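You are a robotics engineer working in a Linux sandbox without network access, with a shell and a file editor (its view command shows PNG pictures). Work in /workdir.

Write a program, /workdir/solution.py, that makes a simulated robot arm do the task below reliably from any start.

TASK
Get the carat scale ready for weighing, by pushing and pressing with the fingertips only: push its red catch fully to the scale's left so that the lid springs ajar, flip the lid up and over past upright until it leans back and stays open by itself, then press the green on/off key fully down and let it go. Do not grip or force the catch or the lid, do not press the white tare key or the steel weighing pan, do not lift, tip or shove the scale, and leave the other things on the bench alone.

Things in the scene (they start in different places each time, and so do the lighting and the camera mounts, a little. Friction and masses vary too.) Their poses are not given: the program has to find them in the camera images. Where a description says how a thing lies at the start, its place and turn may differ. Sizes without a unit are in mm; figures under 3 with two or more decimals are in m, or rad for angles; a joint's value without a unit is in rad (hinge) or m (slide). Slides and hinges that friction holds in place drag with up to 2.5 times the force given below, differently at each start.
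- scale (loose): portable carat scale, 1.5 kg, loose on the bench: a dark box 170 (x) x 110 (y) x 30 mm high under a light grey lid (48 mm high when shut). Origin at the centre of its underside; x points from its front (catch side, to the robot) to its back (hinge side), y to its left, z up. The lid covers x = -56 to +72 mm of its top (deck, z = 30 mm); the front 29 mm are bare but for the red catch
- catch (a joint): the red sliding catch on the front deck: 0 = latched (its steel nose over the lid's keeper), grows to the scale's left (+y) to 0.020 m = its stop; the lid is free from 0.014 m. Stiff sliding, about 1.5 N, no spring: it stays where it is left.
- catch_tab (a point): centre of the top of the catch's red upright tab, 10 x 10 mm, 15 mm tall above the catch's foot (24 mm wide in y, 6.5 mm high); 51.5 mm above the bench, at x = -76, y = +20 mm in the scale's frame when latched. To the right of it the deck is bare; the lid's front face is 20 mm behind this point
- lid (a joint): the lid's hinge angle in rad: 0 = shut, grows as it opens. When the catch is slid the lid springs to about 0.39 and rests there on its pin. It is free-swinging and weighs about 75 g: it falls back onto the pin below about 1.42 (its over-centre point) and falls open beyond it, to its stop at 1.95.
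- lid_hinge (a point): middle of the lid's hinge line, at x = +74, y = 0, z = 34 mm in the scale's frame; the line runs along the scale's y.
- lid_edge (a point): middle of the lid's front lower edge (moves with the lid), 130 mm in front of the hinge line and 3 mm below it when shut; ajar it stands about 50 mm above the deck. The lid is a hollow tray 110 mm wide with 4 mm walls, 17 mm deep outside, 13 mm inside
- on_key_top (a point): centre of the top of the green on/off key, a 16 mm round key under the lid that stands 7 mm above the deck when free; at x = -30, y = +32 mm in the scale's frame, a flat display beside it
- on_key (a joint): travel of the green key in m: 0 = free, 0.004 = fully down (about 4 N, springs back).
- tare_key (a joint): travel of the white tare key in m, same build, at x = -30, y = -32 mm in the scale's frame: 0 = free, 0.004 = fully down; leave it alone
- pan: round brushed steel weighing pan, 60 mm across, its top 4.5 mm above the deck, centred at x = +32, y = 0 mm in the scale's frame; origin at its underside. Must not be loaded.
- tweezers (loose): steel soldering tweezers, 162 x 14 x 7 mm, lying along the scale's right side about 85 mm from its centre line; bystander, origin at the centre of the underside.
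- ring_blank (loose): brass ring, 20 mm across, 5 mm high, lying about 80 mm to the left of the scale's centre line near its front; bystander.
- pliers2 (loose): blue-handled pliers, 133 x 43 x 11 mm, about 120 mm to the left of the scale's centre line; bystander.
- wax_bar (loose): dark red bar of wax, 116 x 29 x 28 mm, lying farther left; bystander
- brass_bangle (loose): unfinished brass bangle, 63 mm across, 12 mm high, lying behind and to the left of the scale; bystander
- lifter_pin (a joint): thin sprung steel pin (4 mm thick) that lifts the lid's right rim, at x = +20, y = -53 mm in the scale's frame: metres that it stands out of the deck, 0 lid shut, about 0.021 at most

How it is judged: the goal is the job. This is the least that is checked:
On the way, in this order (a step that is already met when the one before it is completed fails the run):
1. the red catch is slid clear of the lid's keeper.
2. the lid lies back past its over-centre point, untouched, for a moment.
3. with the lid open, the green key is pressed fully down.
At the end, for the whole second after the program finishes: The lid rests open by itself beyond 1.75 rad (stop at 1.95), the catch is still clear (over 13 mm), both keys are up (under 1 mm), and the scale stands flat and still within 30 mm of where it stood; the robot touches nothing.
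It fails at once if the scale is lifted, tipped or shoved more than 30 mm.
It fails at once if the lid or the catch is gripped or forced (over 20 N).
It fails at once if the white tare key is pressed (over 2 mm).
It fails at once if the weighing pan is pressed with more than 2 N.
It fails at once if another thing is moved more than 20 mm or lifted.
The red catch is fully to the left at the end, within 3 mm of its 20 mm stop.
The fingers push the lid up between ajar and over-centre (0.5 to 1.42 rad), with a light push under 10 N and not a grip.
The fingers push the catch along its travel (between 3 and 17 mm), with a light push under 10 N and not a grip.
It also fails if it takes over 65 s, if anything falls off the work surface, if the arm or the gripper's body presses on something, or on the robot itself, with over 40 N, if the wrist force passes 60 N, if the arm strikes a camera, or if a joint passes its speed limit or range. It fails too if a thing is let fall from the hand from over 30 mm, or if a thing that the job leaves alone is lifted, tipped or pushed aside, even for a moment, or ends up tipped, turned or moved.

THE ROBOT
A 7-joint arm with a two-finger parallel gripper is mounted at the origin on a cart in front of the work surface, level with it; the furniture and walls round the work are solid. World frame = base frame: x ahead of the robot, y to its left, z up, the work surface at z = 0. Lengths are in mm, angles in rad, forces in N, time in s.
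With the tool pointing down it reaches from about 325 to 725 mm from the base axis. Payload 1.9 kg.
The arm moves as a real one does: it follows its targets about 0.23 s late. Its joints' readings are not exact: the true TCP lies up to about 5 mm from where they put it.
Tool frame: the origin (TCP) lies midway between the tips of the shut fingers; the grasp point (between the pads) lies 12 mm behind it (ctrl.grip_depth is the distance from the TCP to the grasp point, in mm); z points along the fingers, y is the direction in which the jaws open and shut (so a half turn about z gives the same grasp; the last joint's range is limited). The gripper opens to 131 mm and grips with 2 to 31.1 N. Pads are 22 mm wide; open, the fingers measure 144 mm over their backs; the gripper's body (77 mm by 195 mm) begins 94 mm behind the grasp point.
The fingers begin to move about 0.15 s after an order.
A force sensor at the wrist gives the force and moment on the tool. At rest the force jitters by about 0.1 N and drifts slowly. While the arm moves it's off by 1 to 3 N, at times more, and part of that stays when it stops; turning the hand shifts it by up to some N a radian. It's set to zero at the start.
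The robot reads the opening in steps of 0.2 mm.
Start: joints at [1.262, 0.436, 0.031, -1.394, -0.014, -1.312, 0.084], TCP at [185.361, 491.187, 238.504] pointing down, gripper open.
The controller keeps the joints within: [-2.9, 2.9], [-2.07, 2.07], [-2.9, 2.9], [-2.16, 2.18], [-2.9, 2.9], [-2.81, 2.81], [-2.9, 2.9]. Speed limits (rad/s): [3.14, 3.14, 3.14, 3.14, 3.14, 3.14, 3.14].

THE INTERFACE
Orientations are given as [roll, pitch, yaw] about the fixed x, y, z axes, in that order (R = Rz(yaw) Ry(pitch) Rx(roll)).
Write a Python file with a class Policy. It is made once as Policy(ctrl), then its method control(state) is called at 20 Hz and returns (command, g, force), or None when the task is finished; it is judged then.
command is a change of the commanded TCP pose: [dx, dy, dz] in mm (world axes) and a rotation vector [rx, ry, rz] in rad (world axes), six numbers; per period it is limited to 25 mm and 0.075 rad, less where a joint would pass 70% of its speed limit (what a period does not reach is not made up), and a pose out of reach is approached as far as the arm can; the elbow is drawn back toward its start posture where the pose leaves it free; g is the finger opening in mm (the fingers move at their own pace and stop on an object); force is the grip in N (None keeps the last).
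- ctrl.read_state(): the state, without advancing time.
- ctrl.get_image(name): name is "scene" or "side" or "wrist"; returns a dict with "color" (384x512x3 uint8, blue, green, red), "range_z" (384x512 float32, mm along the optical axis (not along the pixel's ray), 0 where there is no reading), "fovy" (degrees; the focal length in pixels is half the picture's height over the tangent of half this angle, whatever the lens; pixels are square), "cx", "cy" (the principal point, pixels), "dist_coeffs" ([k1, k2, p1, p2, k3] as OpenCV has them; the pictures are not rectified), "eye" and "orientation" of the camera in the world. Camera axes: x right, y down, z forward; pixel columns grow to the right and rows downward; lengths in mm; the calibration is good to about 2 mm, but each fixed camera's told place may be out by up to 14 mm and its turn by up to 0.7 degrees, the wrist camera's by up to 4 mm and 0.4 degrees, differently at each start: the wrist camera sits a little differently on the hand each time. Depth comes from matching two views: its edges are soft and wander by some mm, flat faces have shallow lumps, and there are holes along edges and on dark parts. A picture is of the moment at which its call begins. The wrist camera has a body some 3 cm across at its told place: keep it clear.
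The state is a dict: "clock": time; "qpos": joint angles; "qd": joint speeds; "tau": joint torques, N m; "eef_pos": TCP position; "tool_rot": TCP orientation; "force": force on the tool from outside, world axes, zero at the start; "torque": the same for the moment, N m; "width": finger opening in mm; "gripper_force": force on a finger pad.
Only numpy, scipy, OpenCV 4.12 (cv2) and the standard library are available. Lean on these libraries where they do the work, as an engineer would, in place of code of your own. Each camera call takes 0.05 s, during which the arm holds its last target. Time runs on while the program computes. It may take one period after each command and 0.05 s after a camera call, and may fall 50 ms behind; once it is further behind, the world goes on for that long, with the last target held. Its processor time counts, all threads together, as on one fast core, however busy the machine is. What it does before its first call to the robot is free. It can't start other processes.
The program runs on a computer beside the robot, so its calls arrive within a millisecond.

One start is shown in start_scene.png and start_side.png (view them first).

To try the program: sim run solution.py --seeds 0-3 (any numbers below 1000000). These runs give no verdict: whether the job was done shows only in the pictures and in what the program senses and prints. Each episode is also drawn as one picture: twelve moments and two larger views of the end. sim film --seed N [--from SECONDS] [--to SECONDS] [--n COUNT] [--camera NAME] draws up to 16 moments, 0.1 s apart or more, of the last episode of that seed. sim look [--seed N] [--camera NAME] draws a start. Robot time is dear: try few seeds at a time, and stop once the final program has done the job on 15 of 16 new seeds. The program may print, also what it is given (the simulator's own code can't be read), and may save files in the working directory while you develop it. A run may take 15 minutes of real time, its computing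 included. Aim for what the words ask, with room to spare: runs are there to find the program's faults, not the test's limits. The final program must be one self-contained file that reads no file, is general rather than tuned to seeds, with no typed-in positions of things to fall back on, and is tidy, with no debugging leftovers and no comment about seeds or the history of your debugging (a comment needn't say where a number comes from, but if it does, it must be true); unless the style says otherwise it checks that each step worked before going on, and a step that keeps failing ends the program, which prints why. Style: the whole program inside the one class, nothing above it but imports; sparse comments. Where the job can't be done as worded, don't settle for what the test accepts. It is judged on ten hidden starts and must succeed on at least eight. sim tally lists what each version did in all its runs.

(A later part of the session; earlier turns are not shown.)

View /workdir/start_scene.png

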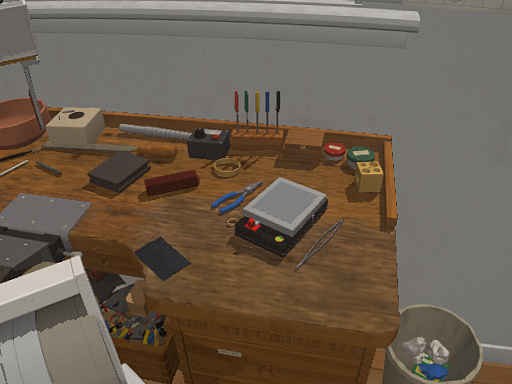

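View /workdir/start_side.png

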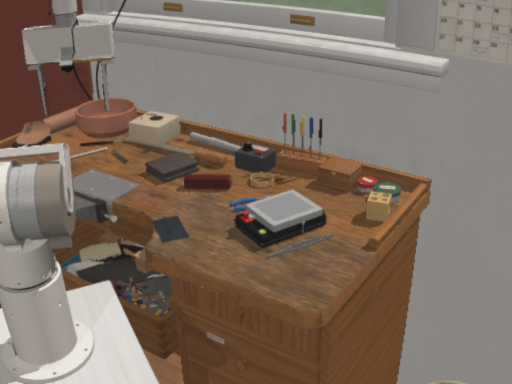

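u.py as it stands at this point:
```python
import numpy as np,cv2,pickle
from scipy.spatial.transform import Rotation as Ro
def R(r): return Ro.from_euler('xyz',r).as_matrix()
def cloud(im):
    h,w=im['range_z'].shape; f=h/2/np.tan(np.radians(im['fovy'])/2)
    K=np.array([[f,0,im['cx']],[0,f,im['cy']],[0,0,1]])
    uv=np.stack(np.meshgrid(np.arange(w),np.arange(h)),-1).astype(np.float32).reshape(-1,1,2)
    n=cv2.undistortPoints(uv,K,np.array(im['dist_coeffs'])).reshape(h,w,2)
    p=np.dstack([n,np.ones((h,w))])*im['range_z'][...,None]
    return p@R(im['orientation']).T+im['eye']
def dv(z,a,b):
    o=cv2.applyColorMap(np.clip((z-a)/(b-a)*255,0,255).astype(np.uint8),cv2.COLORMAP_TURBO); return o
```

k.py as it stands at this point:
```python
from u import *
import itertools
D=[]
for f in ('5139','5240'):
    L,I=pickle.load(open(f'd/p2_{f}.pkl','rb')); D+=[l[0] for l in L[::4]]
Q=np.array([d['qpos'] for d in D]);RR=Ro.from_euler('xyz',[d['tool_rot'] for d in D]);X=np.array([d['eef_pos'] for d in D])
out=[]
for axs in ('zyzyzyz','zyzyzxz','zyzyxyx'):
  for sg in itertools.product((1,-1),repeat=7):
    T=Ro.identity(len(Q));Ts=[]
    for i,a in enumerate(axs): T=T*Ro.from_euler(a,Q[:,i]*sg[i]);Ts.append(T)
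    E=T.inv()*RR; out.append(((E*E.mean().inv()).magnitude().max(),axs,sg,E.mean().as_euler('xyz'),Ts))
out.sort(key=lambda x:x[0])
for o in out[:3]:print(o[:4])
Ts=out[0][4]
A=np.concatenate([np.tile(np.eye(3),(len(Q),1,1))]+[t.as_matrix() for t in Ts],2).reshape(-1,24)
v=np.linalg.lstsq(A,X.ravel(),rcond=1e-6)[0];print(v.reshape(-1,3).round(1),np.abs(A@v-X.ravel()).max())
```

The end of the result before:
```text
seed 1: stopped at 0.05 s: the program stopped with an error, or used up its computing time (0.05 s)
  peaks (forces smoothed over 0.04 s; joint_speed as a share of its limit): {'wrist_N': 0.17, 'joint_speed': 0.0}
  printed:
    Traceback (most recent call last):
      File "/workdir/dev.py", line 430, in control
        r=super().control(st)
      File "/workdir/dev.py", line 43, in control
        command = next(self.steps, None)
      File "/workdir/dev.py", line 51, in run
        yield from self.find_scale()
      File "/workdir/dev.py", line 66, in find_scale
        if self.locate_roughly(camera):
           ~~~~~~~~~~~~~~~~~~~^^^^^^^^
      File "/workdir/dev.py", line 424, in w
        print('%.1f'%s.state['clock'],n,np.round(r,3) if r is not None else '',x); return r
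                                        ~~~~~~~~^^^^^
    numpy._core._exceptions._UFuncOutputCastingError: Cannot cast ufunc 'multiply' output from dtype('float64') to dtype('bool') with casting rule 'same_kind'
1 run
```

```bash
cd /workdir; sed -i 's/np.round(r,3) if/np.round(np.array(r,float),3) if/' dbg.txt; cat solution.py dbg.txt > dev.py; cat > off.py <<'E'
from u import *
import dev,time
for f in ('5139','5240'):
    L,I=pickle.load(open(f'd/p2_{f}.pkl','rb'))
    class C:
        def get_image(s,n): return I[s.k][2]
    c=C();p=dev.Policy(c)
    def at(k): c.k=k;p.state=I[k][1]
    at(1);p.locate_roughly('side');at(0);p.locate_roughly('scene')
    at(3);p.calibrate_camera();at(5);p.calibrate_camera();at(2);t=time.time();p.locate_finely();print(time.time()-t);at(3);v=p.look();a=p.lid_angle(v);p.centre_on_lid(v,a);p.catch_travel(v);p.best_side()
    print(p.under_rim(.3,1),p.under_rim(.3,-1),p.under_rim(1.64,-1))
E
python3 off.py
```

```text
0.0 locate_roughly 1.0 (array([514. , 126.6,   0. ]), np.float64(39.9))
0.0 locate_roughly 1.0 (array([512.8, 132.1,   0. ]), np.float64(40.3))
5.5 calibrate_camera 1.0 [-1.52 -3.64 -4.41]
7.0 calibrate_camera 1.0 [-1.4  -3.61 -3.51]
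3.8 locate_finely 1.0 (array([504.1, 134.1,  -2. ]), np.float64(40.2))
0.04710888862609863
5.5 lid_angle -0.002 
5.5 centre_on_lid  (array([504.4, 133.7,  -2. ]), np.float64(40.2))
5.5 catch_travel -0.097 
5.5 best_side 1.0 
[-48.70559336  51.86115177  50.21441241] [-48.70559336 -51.86115177  50.21441241] [ 68.0284009  -51.86115177 134.72986348]
0.0 locate_roughly 1.0 (array([542.8, 135.3,   0. ]), np.float64(-24.1))
0.0 locate_roughly 1.0 (array([521.9, 133.3,   0. ]), np.float64(-24.4))
5.5 calibrate_camera 1.0 [-2.98 -0.26 -2.22]
6.9 calibrate_camera 1.0 [-3.03 -0.36 -3.29]
3.8 locate_finely 1.0 (array([528.7, 119. ,  -2.6]), np.float64(-23.2))
0.06751394271850586
5.5 lid_angle 0.002 
5.5 centre_on_lid  (array([528.6, 118.6,  -2.6]), np.float64(-23.2))
5.5 catch_travel -0.312 
5.5 best_side -1.0 
[-48.70559336  51.86115177  50.21441241] [-48.70559336 -51.86115177  50.21441241] [ 68.0284009  -51.86115177 134.72986348]
```

```bash
cd /workdir; sim run dev.py --seeds 1
```

```text
seed 1: ran (38.65 s)
  peaks (forces smoothed over 0.04 s; joint_speed as a share of its limit): {'wrist_N': 10.9, 'joint_speed': 0.43}
  printed:
    0.0 locate_roughly 1.0 (array([512.8, 132.1,   0. ]), np.float64(40.3))
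    4.6 calibrate_camera 1.0 [-1.52 -3.6  -4.4 ]
    4.6 locate_finely 1.0 (array([504.2, 134. ,  -3. ]), np.float64(40.2))
    6.0 lid_angle -0.003 
    6.0 centre_on_lid  (array([504.4, 133.8,  -3. ]), np.float64(40.2))
    6.0 catch_travel -0.181 
    14.1 press lim 5.0 end [3.4 5.1] [-80.2  27.7  42.6]
    15.8 lid_angle 0.385 
    15.8 centre_on_lid  (array([504.4, 133.7,  -3. ]), np.float64(40.2))
    15.8 catch_travel 20.23 
    15.8 lid_angle 0.385 
    15.8 best_side 1.0 
    27.6 lid_angle 1.956 
    29.4 find_key [-28.433  31.859  37.   ] 
    34.0 press lim 9.0 end [7.1 9.2] [-28.3  32.3  35.5]
    37.3 lid_angle 1.955 
    Done: the catch is slid, the lid is open and the key was pressed.
    qabsmax [1.28 0.81 0.48 2.02 0.59 1.31 0.69] min|q4|,|q6| [1.4  0.57]
    /workdir/d/r_504_133.pkl
seed 1 drawn, picture: /workdir/pics/film_5_1.png
1 run
```

View /workdir/pics/film_5_1.png

```bash
cd /workdir; cat > tr.py <<'E'
from u import *
import sys
L,I=pickle.load(open(sys.argv[1],'rb'))
for a,b,k in zip(*[iter(map(float,sys.argv[2:]))]*3):
  for st,p,o,r in [l for l in L if a<=l[0]['clock']<=b][::int(k)]:
    S=Ro.from_rotvec(r).inv();print('%.2f'%st['clock'],S.apply(st['eef_pos']-o).round(2),S.apply(p-o).round(1),S.apply(st['force']).round(1),round(st['width'],1))
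ims=[i[2]['color'] for i in I if i[0]=='wrist'];ims+=[ims[0]*0]*(-len(ims)%3)
cv2.imwrite('m.png',np.vstack([np.hstack(ims[i:i+3]) for i in range(0,len(ims),3)]))
E
python3 tr.py d/r_504_133.pkl 8.5 12.3 3 12.3 14.6 1 18 25 4 31.5 35 1; sim film --seed 1 --from 18.5 --to 25 --n 12 --camera side
```

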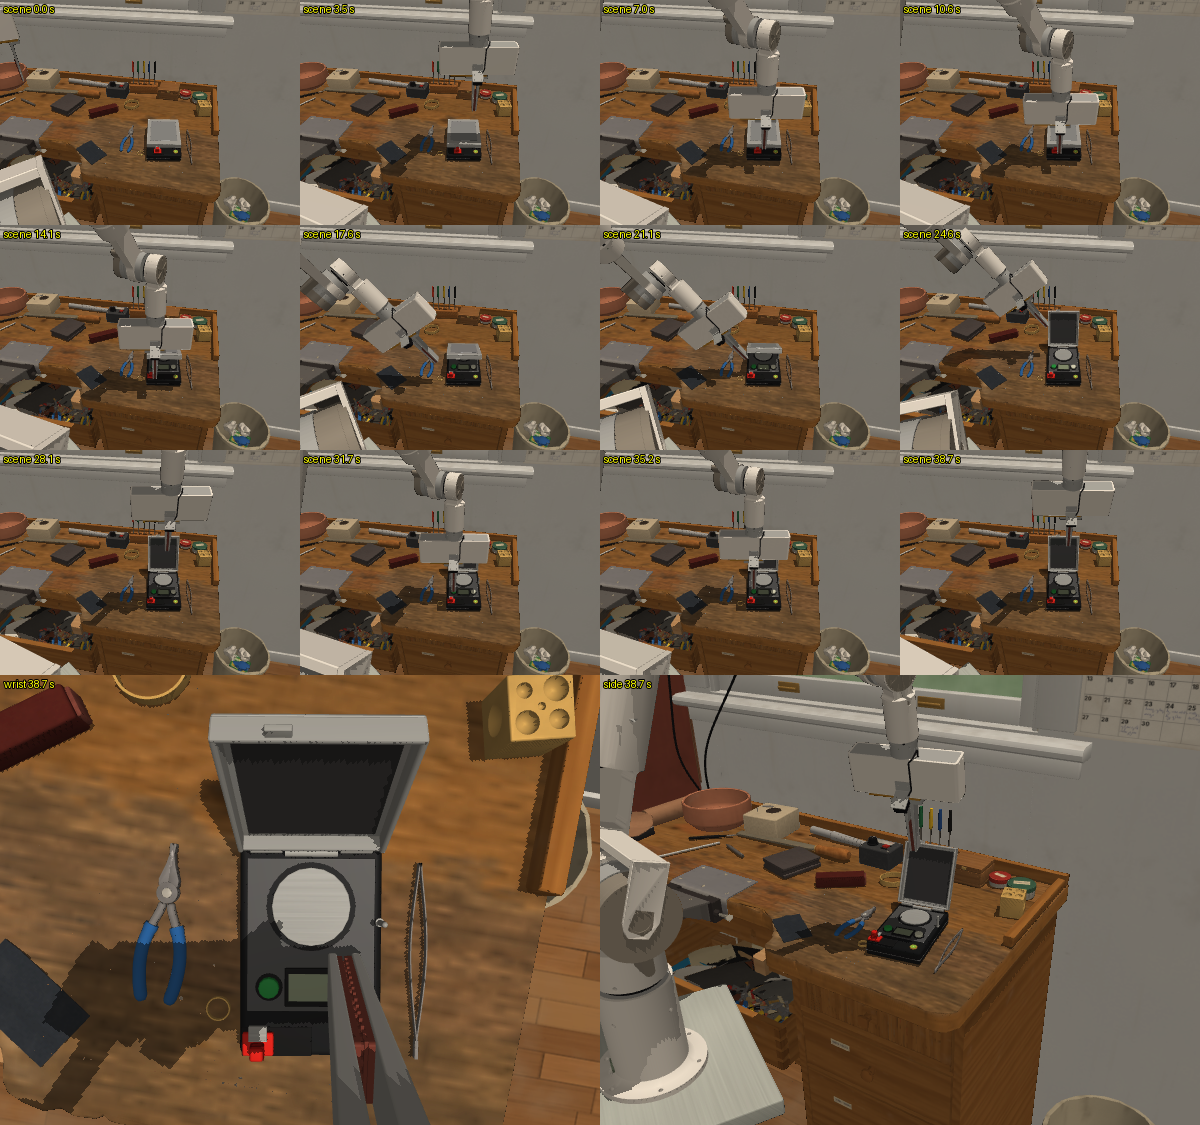

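```text
8.50 [-80.17   1.11  42.65] [-80.    1.1  43. ] [-2.3  0.8  0.3] 0.5
8.65 [-80.18   1.13  42.59] [-80.    1.1  43. ] [-2.4  0.9  0.3] 0.5
8.80 [-80.23   1.09  42.55] [-80.    1.1  43. ] [-2.5  0.9  0.2] 0.5
8.95 [-80.26   1.07  42.5 ] [-80.    1.1  43. ] [-2.5  0.9  0.3] 0.5
9.10 [-80.29   1.07  42.46] [-80.    1.4  43. ] [-2.5  0.9  0.3] 0.5
9.25 [-80.33   1.16  42.39] [-80.   2.  43.] [-2.3  0.8  0.3] 0.5
9.40 [-80.57   1.32  42.23] [-80.    3.1  43. ] [-2.4  1.   0.1] 0.5
9.55 [-80.64   2.01  42.23] [-80.    4.5  43. ] [-2.2  0.9  0.3] 0.5
9.70 [-80.4    3.3   42.42] [-80.    6.1  43. ] [-2.3  0.7  0.4] 0.5
9.85 [-80.25   4.87  42.52] [-80.   8.  43.] [-2.6  0.9  0.4] 0.5
10.00 [-80.15   6.64  42.54] [-80.  10.  43.] [-2.3  0.8 -0.1] 0.5
10.15 [-80.11   7.59  42.59] [-80.  12.  43.] [-2.5 -1.1 -0.7] 0.5
10.30 [-80.12   9.23  42.62] [-80.   14.1  43. ] [-2.1 -2.4 -1.6] 0.5
10.45 [-80.13  11.88  42.61] [-80.   16.1  43. ] [-2.1 -1.7 -1. ] 0.5
10.60 [-80.14  14.22  42.6 ] [-80.   18.1  43. ] [-1.7 -2.  -1.7] 0.5
10.75 [-80.14  16.37  42.6 ] [-80.   19.9  43. ] [-2.  -1.7 -1.8] 0.5
10.90 [-80.15  18.32  42.6 ] [-80.   21.4  43. ] [-1.8 -1.7 -1.4] 0.5
11.05 [-80.16  20.06  42.6 ] [-80.   22.7  43. ] [-2.1 -1.6 -1.4] 0.5
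11.20 [-80.16  21.56  42.59] [-80.   23.7  43. ] [-2.  -1.6 -1.4] 0.5
11.35 [-80.16  22.76  42.59] [-80.   24.2  43. ] [-1.8 -1.6 -1.7] 0.5
11.50 [-80.17  23.59  42.59] [-80.   24.3  43. ] [-2.  -1.8 -1.6] 0.5
11.65 [-80.17  24.01  42.59] [-80.   24.3  43. ] [-2.  -1.8 -1.6] 0.5
11.80 [-80.17  24.13  42.59] [-80.   24.3  43. ] [-1.9 -1.8 -1.6] 0.5
11.95 [-80.18  24.18  42.59] [-80.   24.3  43. ] [-2.  -1.8 -1.5] 0.5
12.10 [-80.18  24.19  42.59] [-80.   24.7  43. ] [-1.8 -1.8 -1.6] 0.5
12.25 [-80.18  24.38  42.59] [-80.   25.1  43. ] [-1.8 -1.7 -1.4] 0.5
12.30 [-80.18  24.48  42.59] [-80.   25.2  43. ] [-1.8 -1.8 -1.3] 0.5
12.35 [-80.18  24.6   42.58] [-80.   25.3  43. ] [-1.8 -1.9 -1.4] 0.5
12.40 [-80.18  24.71  42.58] [-80.   25.4  43. ] [-1.9 -1.9 -1.3] 0.5
12.45 [-80.18  24.8   42.59] [-80.   25.6  43. ] [-1.9 -1.8 -1.3] 0.5
12.50 [-80.18  24.91  42.59] [-80.   25.7  43. ] [-1.9 -1.7 -1.2] 0.5
12.55 [-80.18  25.05  42.58] [-80.   25.8  43. ] [-1.8 -1.8 -1.1] 0.5
12.60 [-80.18  25.18  42.58] [-80.   25.9  43. ] [-1.8 -1.6 -1.1] 0.5
12.65 [-80.19  25.3   42.58] [-80.   26.1  43. ] [-1.7 -1.6 -1.1] 0.5
12.70 [-80.18  25.42  42.58] [-80.   26.2  43. ] [-1.9 -1.6 -1. ] 0.5
12.75 [-80.18  25.55  42.58] [-80.   26.3  43. ] [-2.  -1.6 -1.1] 0.5
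12.80 [-80.18  25.68  42.58] [-80.   26.4  43. ] [-1.8 -1.6 -1.2] 0.5
12.85 [-80.19  25.8   42.58] [-80.   26.6  43. ] [-1.7 -1.6 -1.2] 0.5
12.90 [-80.19  25.92  42.58] [-80.   26.7  43. ] [-1.5 -1.7 -1.2] 0.5
12.95 [-80.19  26.05  42.58] [-80.   26.8  43. ] [-1.7 -1.6 -1. ] 0.5
13.00 [-80.19  26.17  42.58] [-80.   26.9  43. ] [-1.8 -1.8 -1.1] 0.5
13.05 [-80.19  26.3   42.58] [-80.   27.1  43. ] [-1.8 -1.6 -1.1] 0.5
13.10 [-80.19  26.42  42.58] [-80.   27.2  43. ] [-1.7 -1.6 -1.2] 0.5
13.15 [-80.19  26.55  42.58] [-80.   27.3  43. ] [-1.8 -1.6 -1.1] 0.5
13.20 [-80.19  26.67  42.58] [-80.   27.4  43. ] [-1.9 -1.7 -1.1] 0.5
13.25 [-80.19  26.8   42.58] [-80.   27.6  43. ] [-1.6 -1.6 -1.1] 0.5
13.30 [-80.19  26.92  42.58] [-80.   27.7  43. ] [-1.6 -1.6 -1.1] 0.5
13.35 [-80.19  27.05  42.58] [-80.   27.8  43. ] [-1.6 -1.7 -1.2] 0.5
13.40 [-80.19  27.17  42.58] [-80.   27.9  43. ] [-1.7 -1.7 -1.1] 0.5
13.45 [-80.2   27.3   42.58] [-80.   28.1  43. ] [-1.8 -1.8 -1.1] 0.5
13.50 [-80.19  27.42  42.58] [-80.   28.2  43. ] [-1.7 -1.6 -1.1] 0.5
13.55 [-80.19  27.49  42.58] [-80.   28.3  43. ] [-1.6 -1.8 -1.2] 0.5
13.60 [-80.2   27.5   42.59] [-80.   28.4  43. ] [-1.6 -2.  -1.3] 0.5
13.65 [-80.19  27.5   42.59] [-80.   28.6  43. ] [-1.5 -2.2 -1.5] 0.5
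13.70 [-80.19  27.51  42.6 ] [-80.   28.7  43. ] [-1.5 -2.4 -1.8] 0.5
13.75 [-80.19  27.52  42.6 ] [-80.   28.8  43. ] [-1.5 -2.7 -1.8] 0.5
13.80 [-80.19  27.53  42.61] [-80.   28.9  43. ] [-1.4 -2.9 -2.1] 0.5
13.85 [-80.19  27.54  42.61] [-80.   29.1  43. ] [-1.3 -3.2 -2.4] 0.5
13.90 [-80.19  27.55  42.62] [-80.   29.2  43. ] [-1.3 -3.5 -2.6] 0.5
13.95 [-80.19  27.57  42.62] [-80.   29.3  43. ] [-1.4 -3.8 -2.8] 0.5
14.00 [-80.19  27.59  42.63] [-80.   28.8  43. ] [-1.2 -4.3 -3. ] 0.5
14.05 [-80.17  27.75  42.63] [-80.   28.5  43. ] [-1.2 -4.4 -2.9] 0.5
14.10 [-80.13  28.    42.63] [-80.   27.6  42.9] [-1.2 -3.9 -3. ] 0.5
14.15 [-80.12  28.07  42.62] [-80.1  26.4  42.9] [-1.1 -4.  -2.9] 0.5
14.20 [-80.12  28.07  42.62] [-80.1  25.1  42.8] [-1.1 -3.9 -2.9] 0.5
14.25 [-80.11  28.06  42.62] [-80.1  23.9  42.7] [-1.2 -3.9 -2.7] 0.5
14.30 [-80.13  28.04  42.62] [-80.2  23.1  42.6] [-0.8 -3.  -2.9] 0.5
14.35 [-80.19  28.02  42.67] [-80.2  22.7  42.6] [-1.  -1.9 -2.1] 0.5
14.40 [-80.35  27.97  42.74] [-80.2  22.7  44. ] [-1.4 -0.2 -0.2] 0.5
14.45 [-80.87  27.89  42.64] [-80.2  22.7  47.6] [-2.3  1.5  0.1] 0.5
14.50 [-81.44  27.3   42.29] [-80.2  22.7  52.5] [-2.5  1.5 -0.7] 0.5
14.55 [-81.45  26.27  42.52] [-80.2  22.7  57.8] [-2.4  1.1 -0.3] 0.5
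14.60 [-81.37  25.64  43.41] [-80.2  22.7  62.7] [-1.9  0.8 -0.4] 0.5
18.00 [-51.62  79.58  56.92] [-48.9  79.9  49.7] [-2.4  4.2  1.8] 0.5
18.20 [-49.16  79.65  51.64] [-48.9  79.9  49.7] [-2.3  3.8  2.2] 0.5
18.40 [-48.61  79.78  50.55] [-48.9  79.9  49.7] [-2.4  3.7  2. ] 0.5
18.60 [-48.56  79.7   50.22] [-48.6  77.1  50.4] [-2.6  4.1  2.1] 0.5
18.80 [-47.97  78.46  49.77] [-48.7  70.7  50.2] [-2.4  4.1  2. ] 0.5
19.00 [-48.32  72.67  49.83] [-48.8  62.8  50. ] [-2.5  4.2  1.7] 0.5
19.20 [-48.65  65.23  49.67] [-48.8  55.9  49.8] [-2.8  4.1  2. ] 0.5
19.40 [-48.84  58.1   49.5 ] [-48.9  52.   49.7] [-2.4  3.4  1.7] 0.5
19.60 [-48.94  53.48  49.38] [-48.9  51.9  49.7] [-2.6  3.9  2.1] 0.5
19.80 [-48.86  52.22  49.32] [-48.9  51.9  49.7] [-2.6  3.9  1.9] 0.5
20.00 [-48.84  51.91  49.34] [-48.9  51.9  49.7] [-2.6  4.1  1.9] 0.5
20.20 [-48.9   51.75  49.36] [-46.9  51.9  56.2] [-2.5  4.2  2. ] 0.5
20.40 [-48.22  50.95  53.96] [-43.6  51.9  64.6] [-2.6  4.1  1.6] 0.5
20.60 [-44.84  51.5   61.7 ] [-39.7  51.9  72.8] [-3.   3.9  1.7] 0.5
20.80 [-41.38  51.72  69.57] [-35.2  51.9  80.6] [-3.1  3.9  1.4] 0.5
21.00 [-37.14  51.67  77.53] [-30.1  51.9  88.1] [-2.8  4.7  1.8] 0.5
21.20 [-32.03  51.72  85.14] [-24.4  51.9  95.1] [-3.   4.7  1.2] 0.5
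21.40 [-26.43  51.72  92.33] [-18.2  51.9 101.7] [-3.8  4.4  2.2] 0.5
21.60 [-20.34  51.72  99.05] [-11.5  51.9 107.8] [-3.8  4.5  2. ] 0.5
21.80 [-13.77  51.71 105.29] [ -4.4  51.9 113.3] [-2.5  4.4  2.4] 0.5
22.00 [ -6.75  51.71 110.99] [  3.2  51.9 118.2] [-3.2  4.4  1.6] 0.5
22.20 [  0.68  51.71 116.12] [ 11.1  51.9 122.6] [-2.8  4.2  2.2] 0.5
22.40 [  8.49  51.73 120.68] [ 19.4  51.9 126.3] [-2.6  4.5  2.1] 0.5
22.60 [ 16.87  51.77 125.16] [ 27.9  51.9 129.4] [-2.2  4.4  2.5] 0.5
22.80 [ 25.12  51.8  128.07] [ 36.6  51.9 131.8] [-2.6  4.4  2.2] 0.5
23.00 [ 33.71  51.78 130.52] [ 45.5  51.9 133.5] [-2.3  4.2  2.5] 0.5
23.20 [ 42.51  51.78 132.4 ] [ 54.5  51.9 134.5] [-1.9  3.8  1.9] 0.5
23.40 [ 51.46  51.8  133.62] [ 63.5  51.9 134.8] [-2.8  3.9  2.1] 0.5
23.60 [ 60.44  51.79 134.16] [ 68.   51.9 134.7] [-2.6  4.   2.3] 0.5
23.80 [ 66.1   51.79 134.06] [ 68.   51.9 134.7] [-2.4  3.7  2. ] 0.5
24.00 [ 67.48  51.87 134.26] [ 68.   51.9 134.7] [-2.1  4.2  1.9] 0.5
24.20 [ 67.79  51.83 134.21] [ 68.   51.9 134.7] [-2.5  4.   2. ] 0.5
24.40 [ 67.91  51.78 134.04] [ 67.3  53.8 134.7] [-2.4  4.   1.8] 0.5
24.60 [ 67.45  52.6  134.43] [ 62.7  65.1 134.7] [-2.5  3.9  1.8] 0.5
24.80 [ 64.11  61.66 134.5 ] [ 57.7  77.8 134.7] [-2.   4.   1.5] 0.5
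25.00 [ 59.62  73.93 134.45] [ 56.   81.9 135.7] [-2.2  3.5  1.7] 0.5
31.50 [-28.37  32.39  42.62] [-28.4  31.9  43. ] [-2.5  0.8  0.3] 0.5
31.55 [-28.37  32.4   42.61] [-28.4  31.9  43. ] [-2.4  0.7  0.2] 0.5
31.60 [-28.37  32.4   42.6 ] [-28.4  31.9  43. ] [-2.5  0.8  0.1] 0.5
31.65 [-28.38  32.41  42.6 ] [-28.4  31.9  42.8] [-2.4  0.9  0.3] 0.5
31.70 [-28.38  32.42  42.59] [-28.4  31.9  42.6] [-2.5  0.8  0.2] 0.5
31.75 [-28.37  32.43  42.59] [-28.4  31.9  42.4] [-2.4  0.8  0.2] 0.5
31.80 [-28.35  32.43  42.56] [-28.4  31.9  42.2] [-2.4  0.8  0.2] 0.5
31.85 [-28.33  32.42  42.48] [-28.4  31.9  42. ] [-2.4  0.9  0.3] 0.5
31.90 [-28.35  32.44  42.33] [-28.4  31.9  41.8] [-2.5  0.8  0.1] 0.5
31.95 [-28.36  32.45  42.17] [-28.4  31.9  41.6] [-2.4  1.   0.1] 0.5
32.00 [-28.36  32.46  41.99] [-28.4  31.9  41.4] [-2.5  0.9  0.2] 0.5
32.05 [-28.36  32.46  41.81] [-28.4  31.9  41.2] [-2.4  0.8  0.1] 0.5
32.10 [-28.37  32.46  41.62] [-28.4  31.9  41. ] [-2.4  0.9 -0. ] 0.5
32.15 [-28.37  32.46  41.43] [-28.4  31.9  40.8] [-2.5  0.8  0.1] 0.5
32.20 [-28.37  32.44  41.24] [-28.4  31.9  40.6] [-2.5  0.8  0.1] 0.5
32.25 [-28.37  32.42  41.05] [-28.4  31.9  40.4] [-2.7  0.9  0.2] 0.5
32.30 [-28.38  32.41  40.85] [-28.4  31.9  40.2] [-2.5  0.8  0.2] 0.5
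32.35 [-28.38  32.4   40.66] [-28.4  31.9  40. ] [-2.5  1.   0.3] 0.5
32.40 [-28.38  32.4   40.46] [-28.4  31.9  39.8] [-2.4  0.9  0. ] 0.5
32.45 [-28.38  32.39  40.26] [-28.4  31.9  39.6] [-2.4  1.1  0.2] 0.5
32.50 [-28.38  32.39  40.06] [-28.4  31.9  39.4] [-2.5  0.9  0.2] 0.5
32.55 [-28.38  32.39  39.86] [-28.4  31.9  39.2] [-2.6  1.   0.2] 0.5
32.60 [-28.37  32.38  39.75] [-28.4  31.9  39. ] [-2.7  1.   1. ] 0.5
32.65 [-28.37  32.38  39.67] [-28.4  31.9  38.8] [-2.8  1.1  1.2] 0.5
32.70 [-28.37  32.38  39.45] [-28.4  31.9  38.6] [-2.8  1.2  1.4] 0.5
32.75 [-28.37  32.38  39.24] [-28.4  31.9  38.4] [-3.   1.2  1.7] 0.5
32.80 [-28.37  32.38  39.05] [-28.4  31.9  38.2] [-2.8  1.3  1.8] 0.5
32.85 [-28.37  32.38  38.85] [-28.4  31.9  38. ] [-2.9  1.2  2. ] 0.5
32.90 [-28.37  32.38  38.64] [-28.4  31.9  37.8] [-2.8  1.3  2.1] 0.5
32.95 [-28.37  32.38  38.44] [-28.4  31.9  37.6] [-2.9  1.4  2.4] 0.5
33.00 [-28.37  32.38  38.24] [-28.4  31.9  37.4] [-3.1  1.5  2.6] 0.5
33.05 [-28.36  32.38  38.03] [-28.4  31.9  37.2] [-3.   1.4  2.6] 0.5
33.10 [-28.37  32.37  37.83] [-28.4  31.9  37. ] [-3.2  1.4  2.6] 0.5
33.15 [-28.36  32.37  37.63] [-28.4  31.9  36.8] [-3.2  1.5  2.8] 0.5
33.20 [-28.36  32.38  37.43] [-28.4  31.9  36.6] [-3.2  1.3  3. ] 0.5
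33.25 [-28.36  32.37  37.23] [-28.4  31.9  36.4] [-3.2  1.3  3.3] 0.5
33.30 [-28.36  32.37  37.03] [-28.4  31.9  36.2] [-3.1  1.4  3.4] 0.5
33.35 [-28.36  32.37  36.83] [-28.4  31.9  36. ] [-3.3  1.5  3.3] 0.5
33.40 [-28.36  32.37  36.63] [-28.4  31.9  35.8] [-3.4  1.5  3.3] 0.5
33.45 [-28.36  32.37  36.43] [-28.4  31.9  35.6] [-3.1  1.4  3.7] 0.5
33.50 [-28.36  32.37  36.23] [-28.4  31.9  35.4] [-3.3  1.6  3.8] 0.5
33.55 [-28.36  32.37  36.03] [-28.4  31.9  35.2] [-3.3  1.9  3.8] 0.5
33.60 [-28.36  32.37  35.83] [-28.4  31.9  35. ] [-3.5  1.8  4. ] 0.5
33.65 [-28.35  32.37  35.69] [-28.4  31.9  34.8] [-3.5  1.9  5.4] 0.5
33.70 [-28.35  32.36  35.67] [-28.4  31.9  34.6] [-3.7  2.1  5.9] 0.5
33.75 [-28.35  32.36  35.63] [-28.4  31.9  34.4] [-4.   2.3  6.9] 0.5
33.80 [-28.35  32.36  35.6 ] [-28.4  31.9  34.2] [-4.1  2.3  7.8] 0.5
33.85 [-28.34  32.35  35.57] [-28.4  31.9  34. ] [-4.2  2.4  8.6] 0.5
33.90 [-28.34  32.35  35.54] [-28.4  31.9  34.8] [-4.5  2.7  9.5] 0.5
33.95 [-28.34  32.35  35.52] [-28.4  31.9  34.8] [-4.7  2.8 10.3] 0.5
34.00 [-28.34  32.35  35.5 ] [-28.4  31.9  34.8] [-4.7  2.9 10.7] 0.5
34.05 [-28.33  32.35  35.51] [-28.4  31.9  34.8] [-4.8  2.9 10.5] 0.5
34.10 [-28.33  32.35  35.5 ] [-28.4  31.9  34.8] [-4.7  3.  10.6] 0.5
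34.15 [-28.34  32.35  35.51] [-28.4  31.9  34.8] [-4.7  2.9 10.5] 0.5
34.20 [-28.33  32.35  35.51] [-28.4  31.9  34.8] [-4.8  3.  10.5] 0.5
34.25 [-28.33  32.35  35.51] [-28.4  31.9  35. ] [-4.8  2.9 10.6] 0.5
34.30 [-28.34  32.35  35.51] [-28.4  31.9  35.6] [-4.8  3.  10.6] 0.5
34.35 [-28.33  32.35  35.51] [-28.4  31.9  36.6] [-4.7  2.8 10.6] 0.5
34.40 [-28.34  32.35  35.51] [-28.4  31.9  37.9] [-4.7  2.9 10.5] 0.5
34.45 [-28.34  32.35  35.51] [-28.4  31.9  39.4] [-4.5  2.9 10.4] 0.5
34.50 [-28.35  32.36  35.57] [-28.4  31.9  41.1] [-3.9  2.3  8.8] 0.5
34.55 [-28.36  32.37  35.68] [-28.4  31.9  43. ] [-3.2  1.8  5.6] 0.5
34.60 [-28.38  32.38  35.92] [-28.4  31.9  44.9] [-2.5  1.2  3.6] 0.5
34.65 [-28.39  32.38  36.87] [-28.4  31.9  46.9] [-2.3  1.   3.3] 0.5
34.70 [-28.39  32.39  38.28] [-28.4  31.9  48.8] [-2.4  0.7  2.1] 0.5
34.75 [-28.4   32.39  39.77] [-28.4  31.9  50.7] [-2.4  0.4  0.7] 0.5
34.80 [-29.32  32.8   41.17] [-28.4  31.9  52.4] [-3.2  0.6  0.2] 0.5
34.85 [-29.48  32.92  42.88] [-28.4  31.9  53.9] [-2.9  0.7 -0.3] 0.5
34.90 [-29.03  32.72  45.03] [-28.4  31.9  55.2] [-2.6 -0.  -0.2] 0.5
34.95 [-28.77  32.48  47.15] [-28.4  31.9  56.2] [-2.7  0.5  0.2] 0.5
35.00 [-28.73  32.3   49.06] [-28.4  31.9  56.8] [-3.   0.3  0.5] 0.5
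picture: /workdir/pics/part_0_1.png
```

View /workdir/pics/part_0_1.png

View /workdir/m.png

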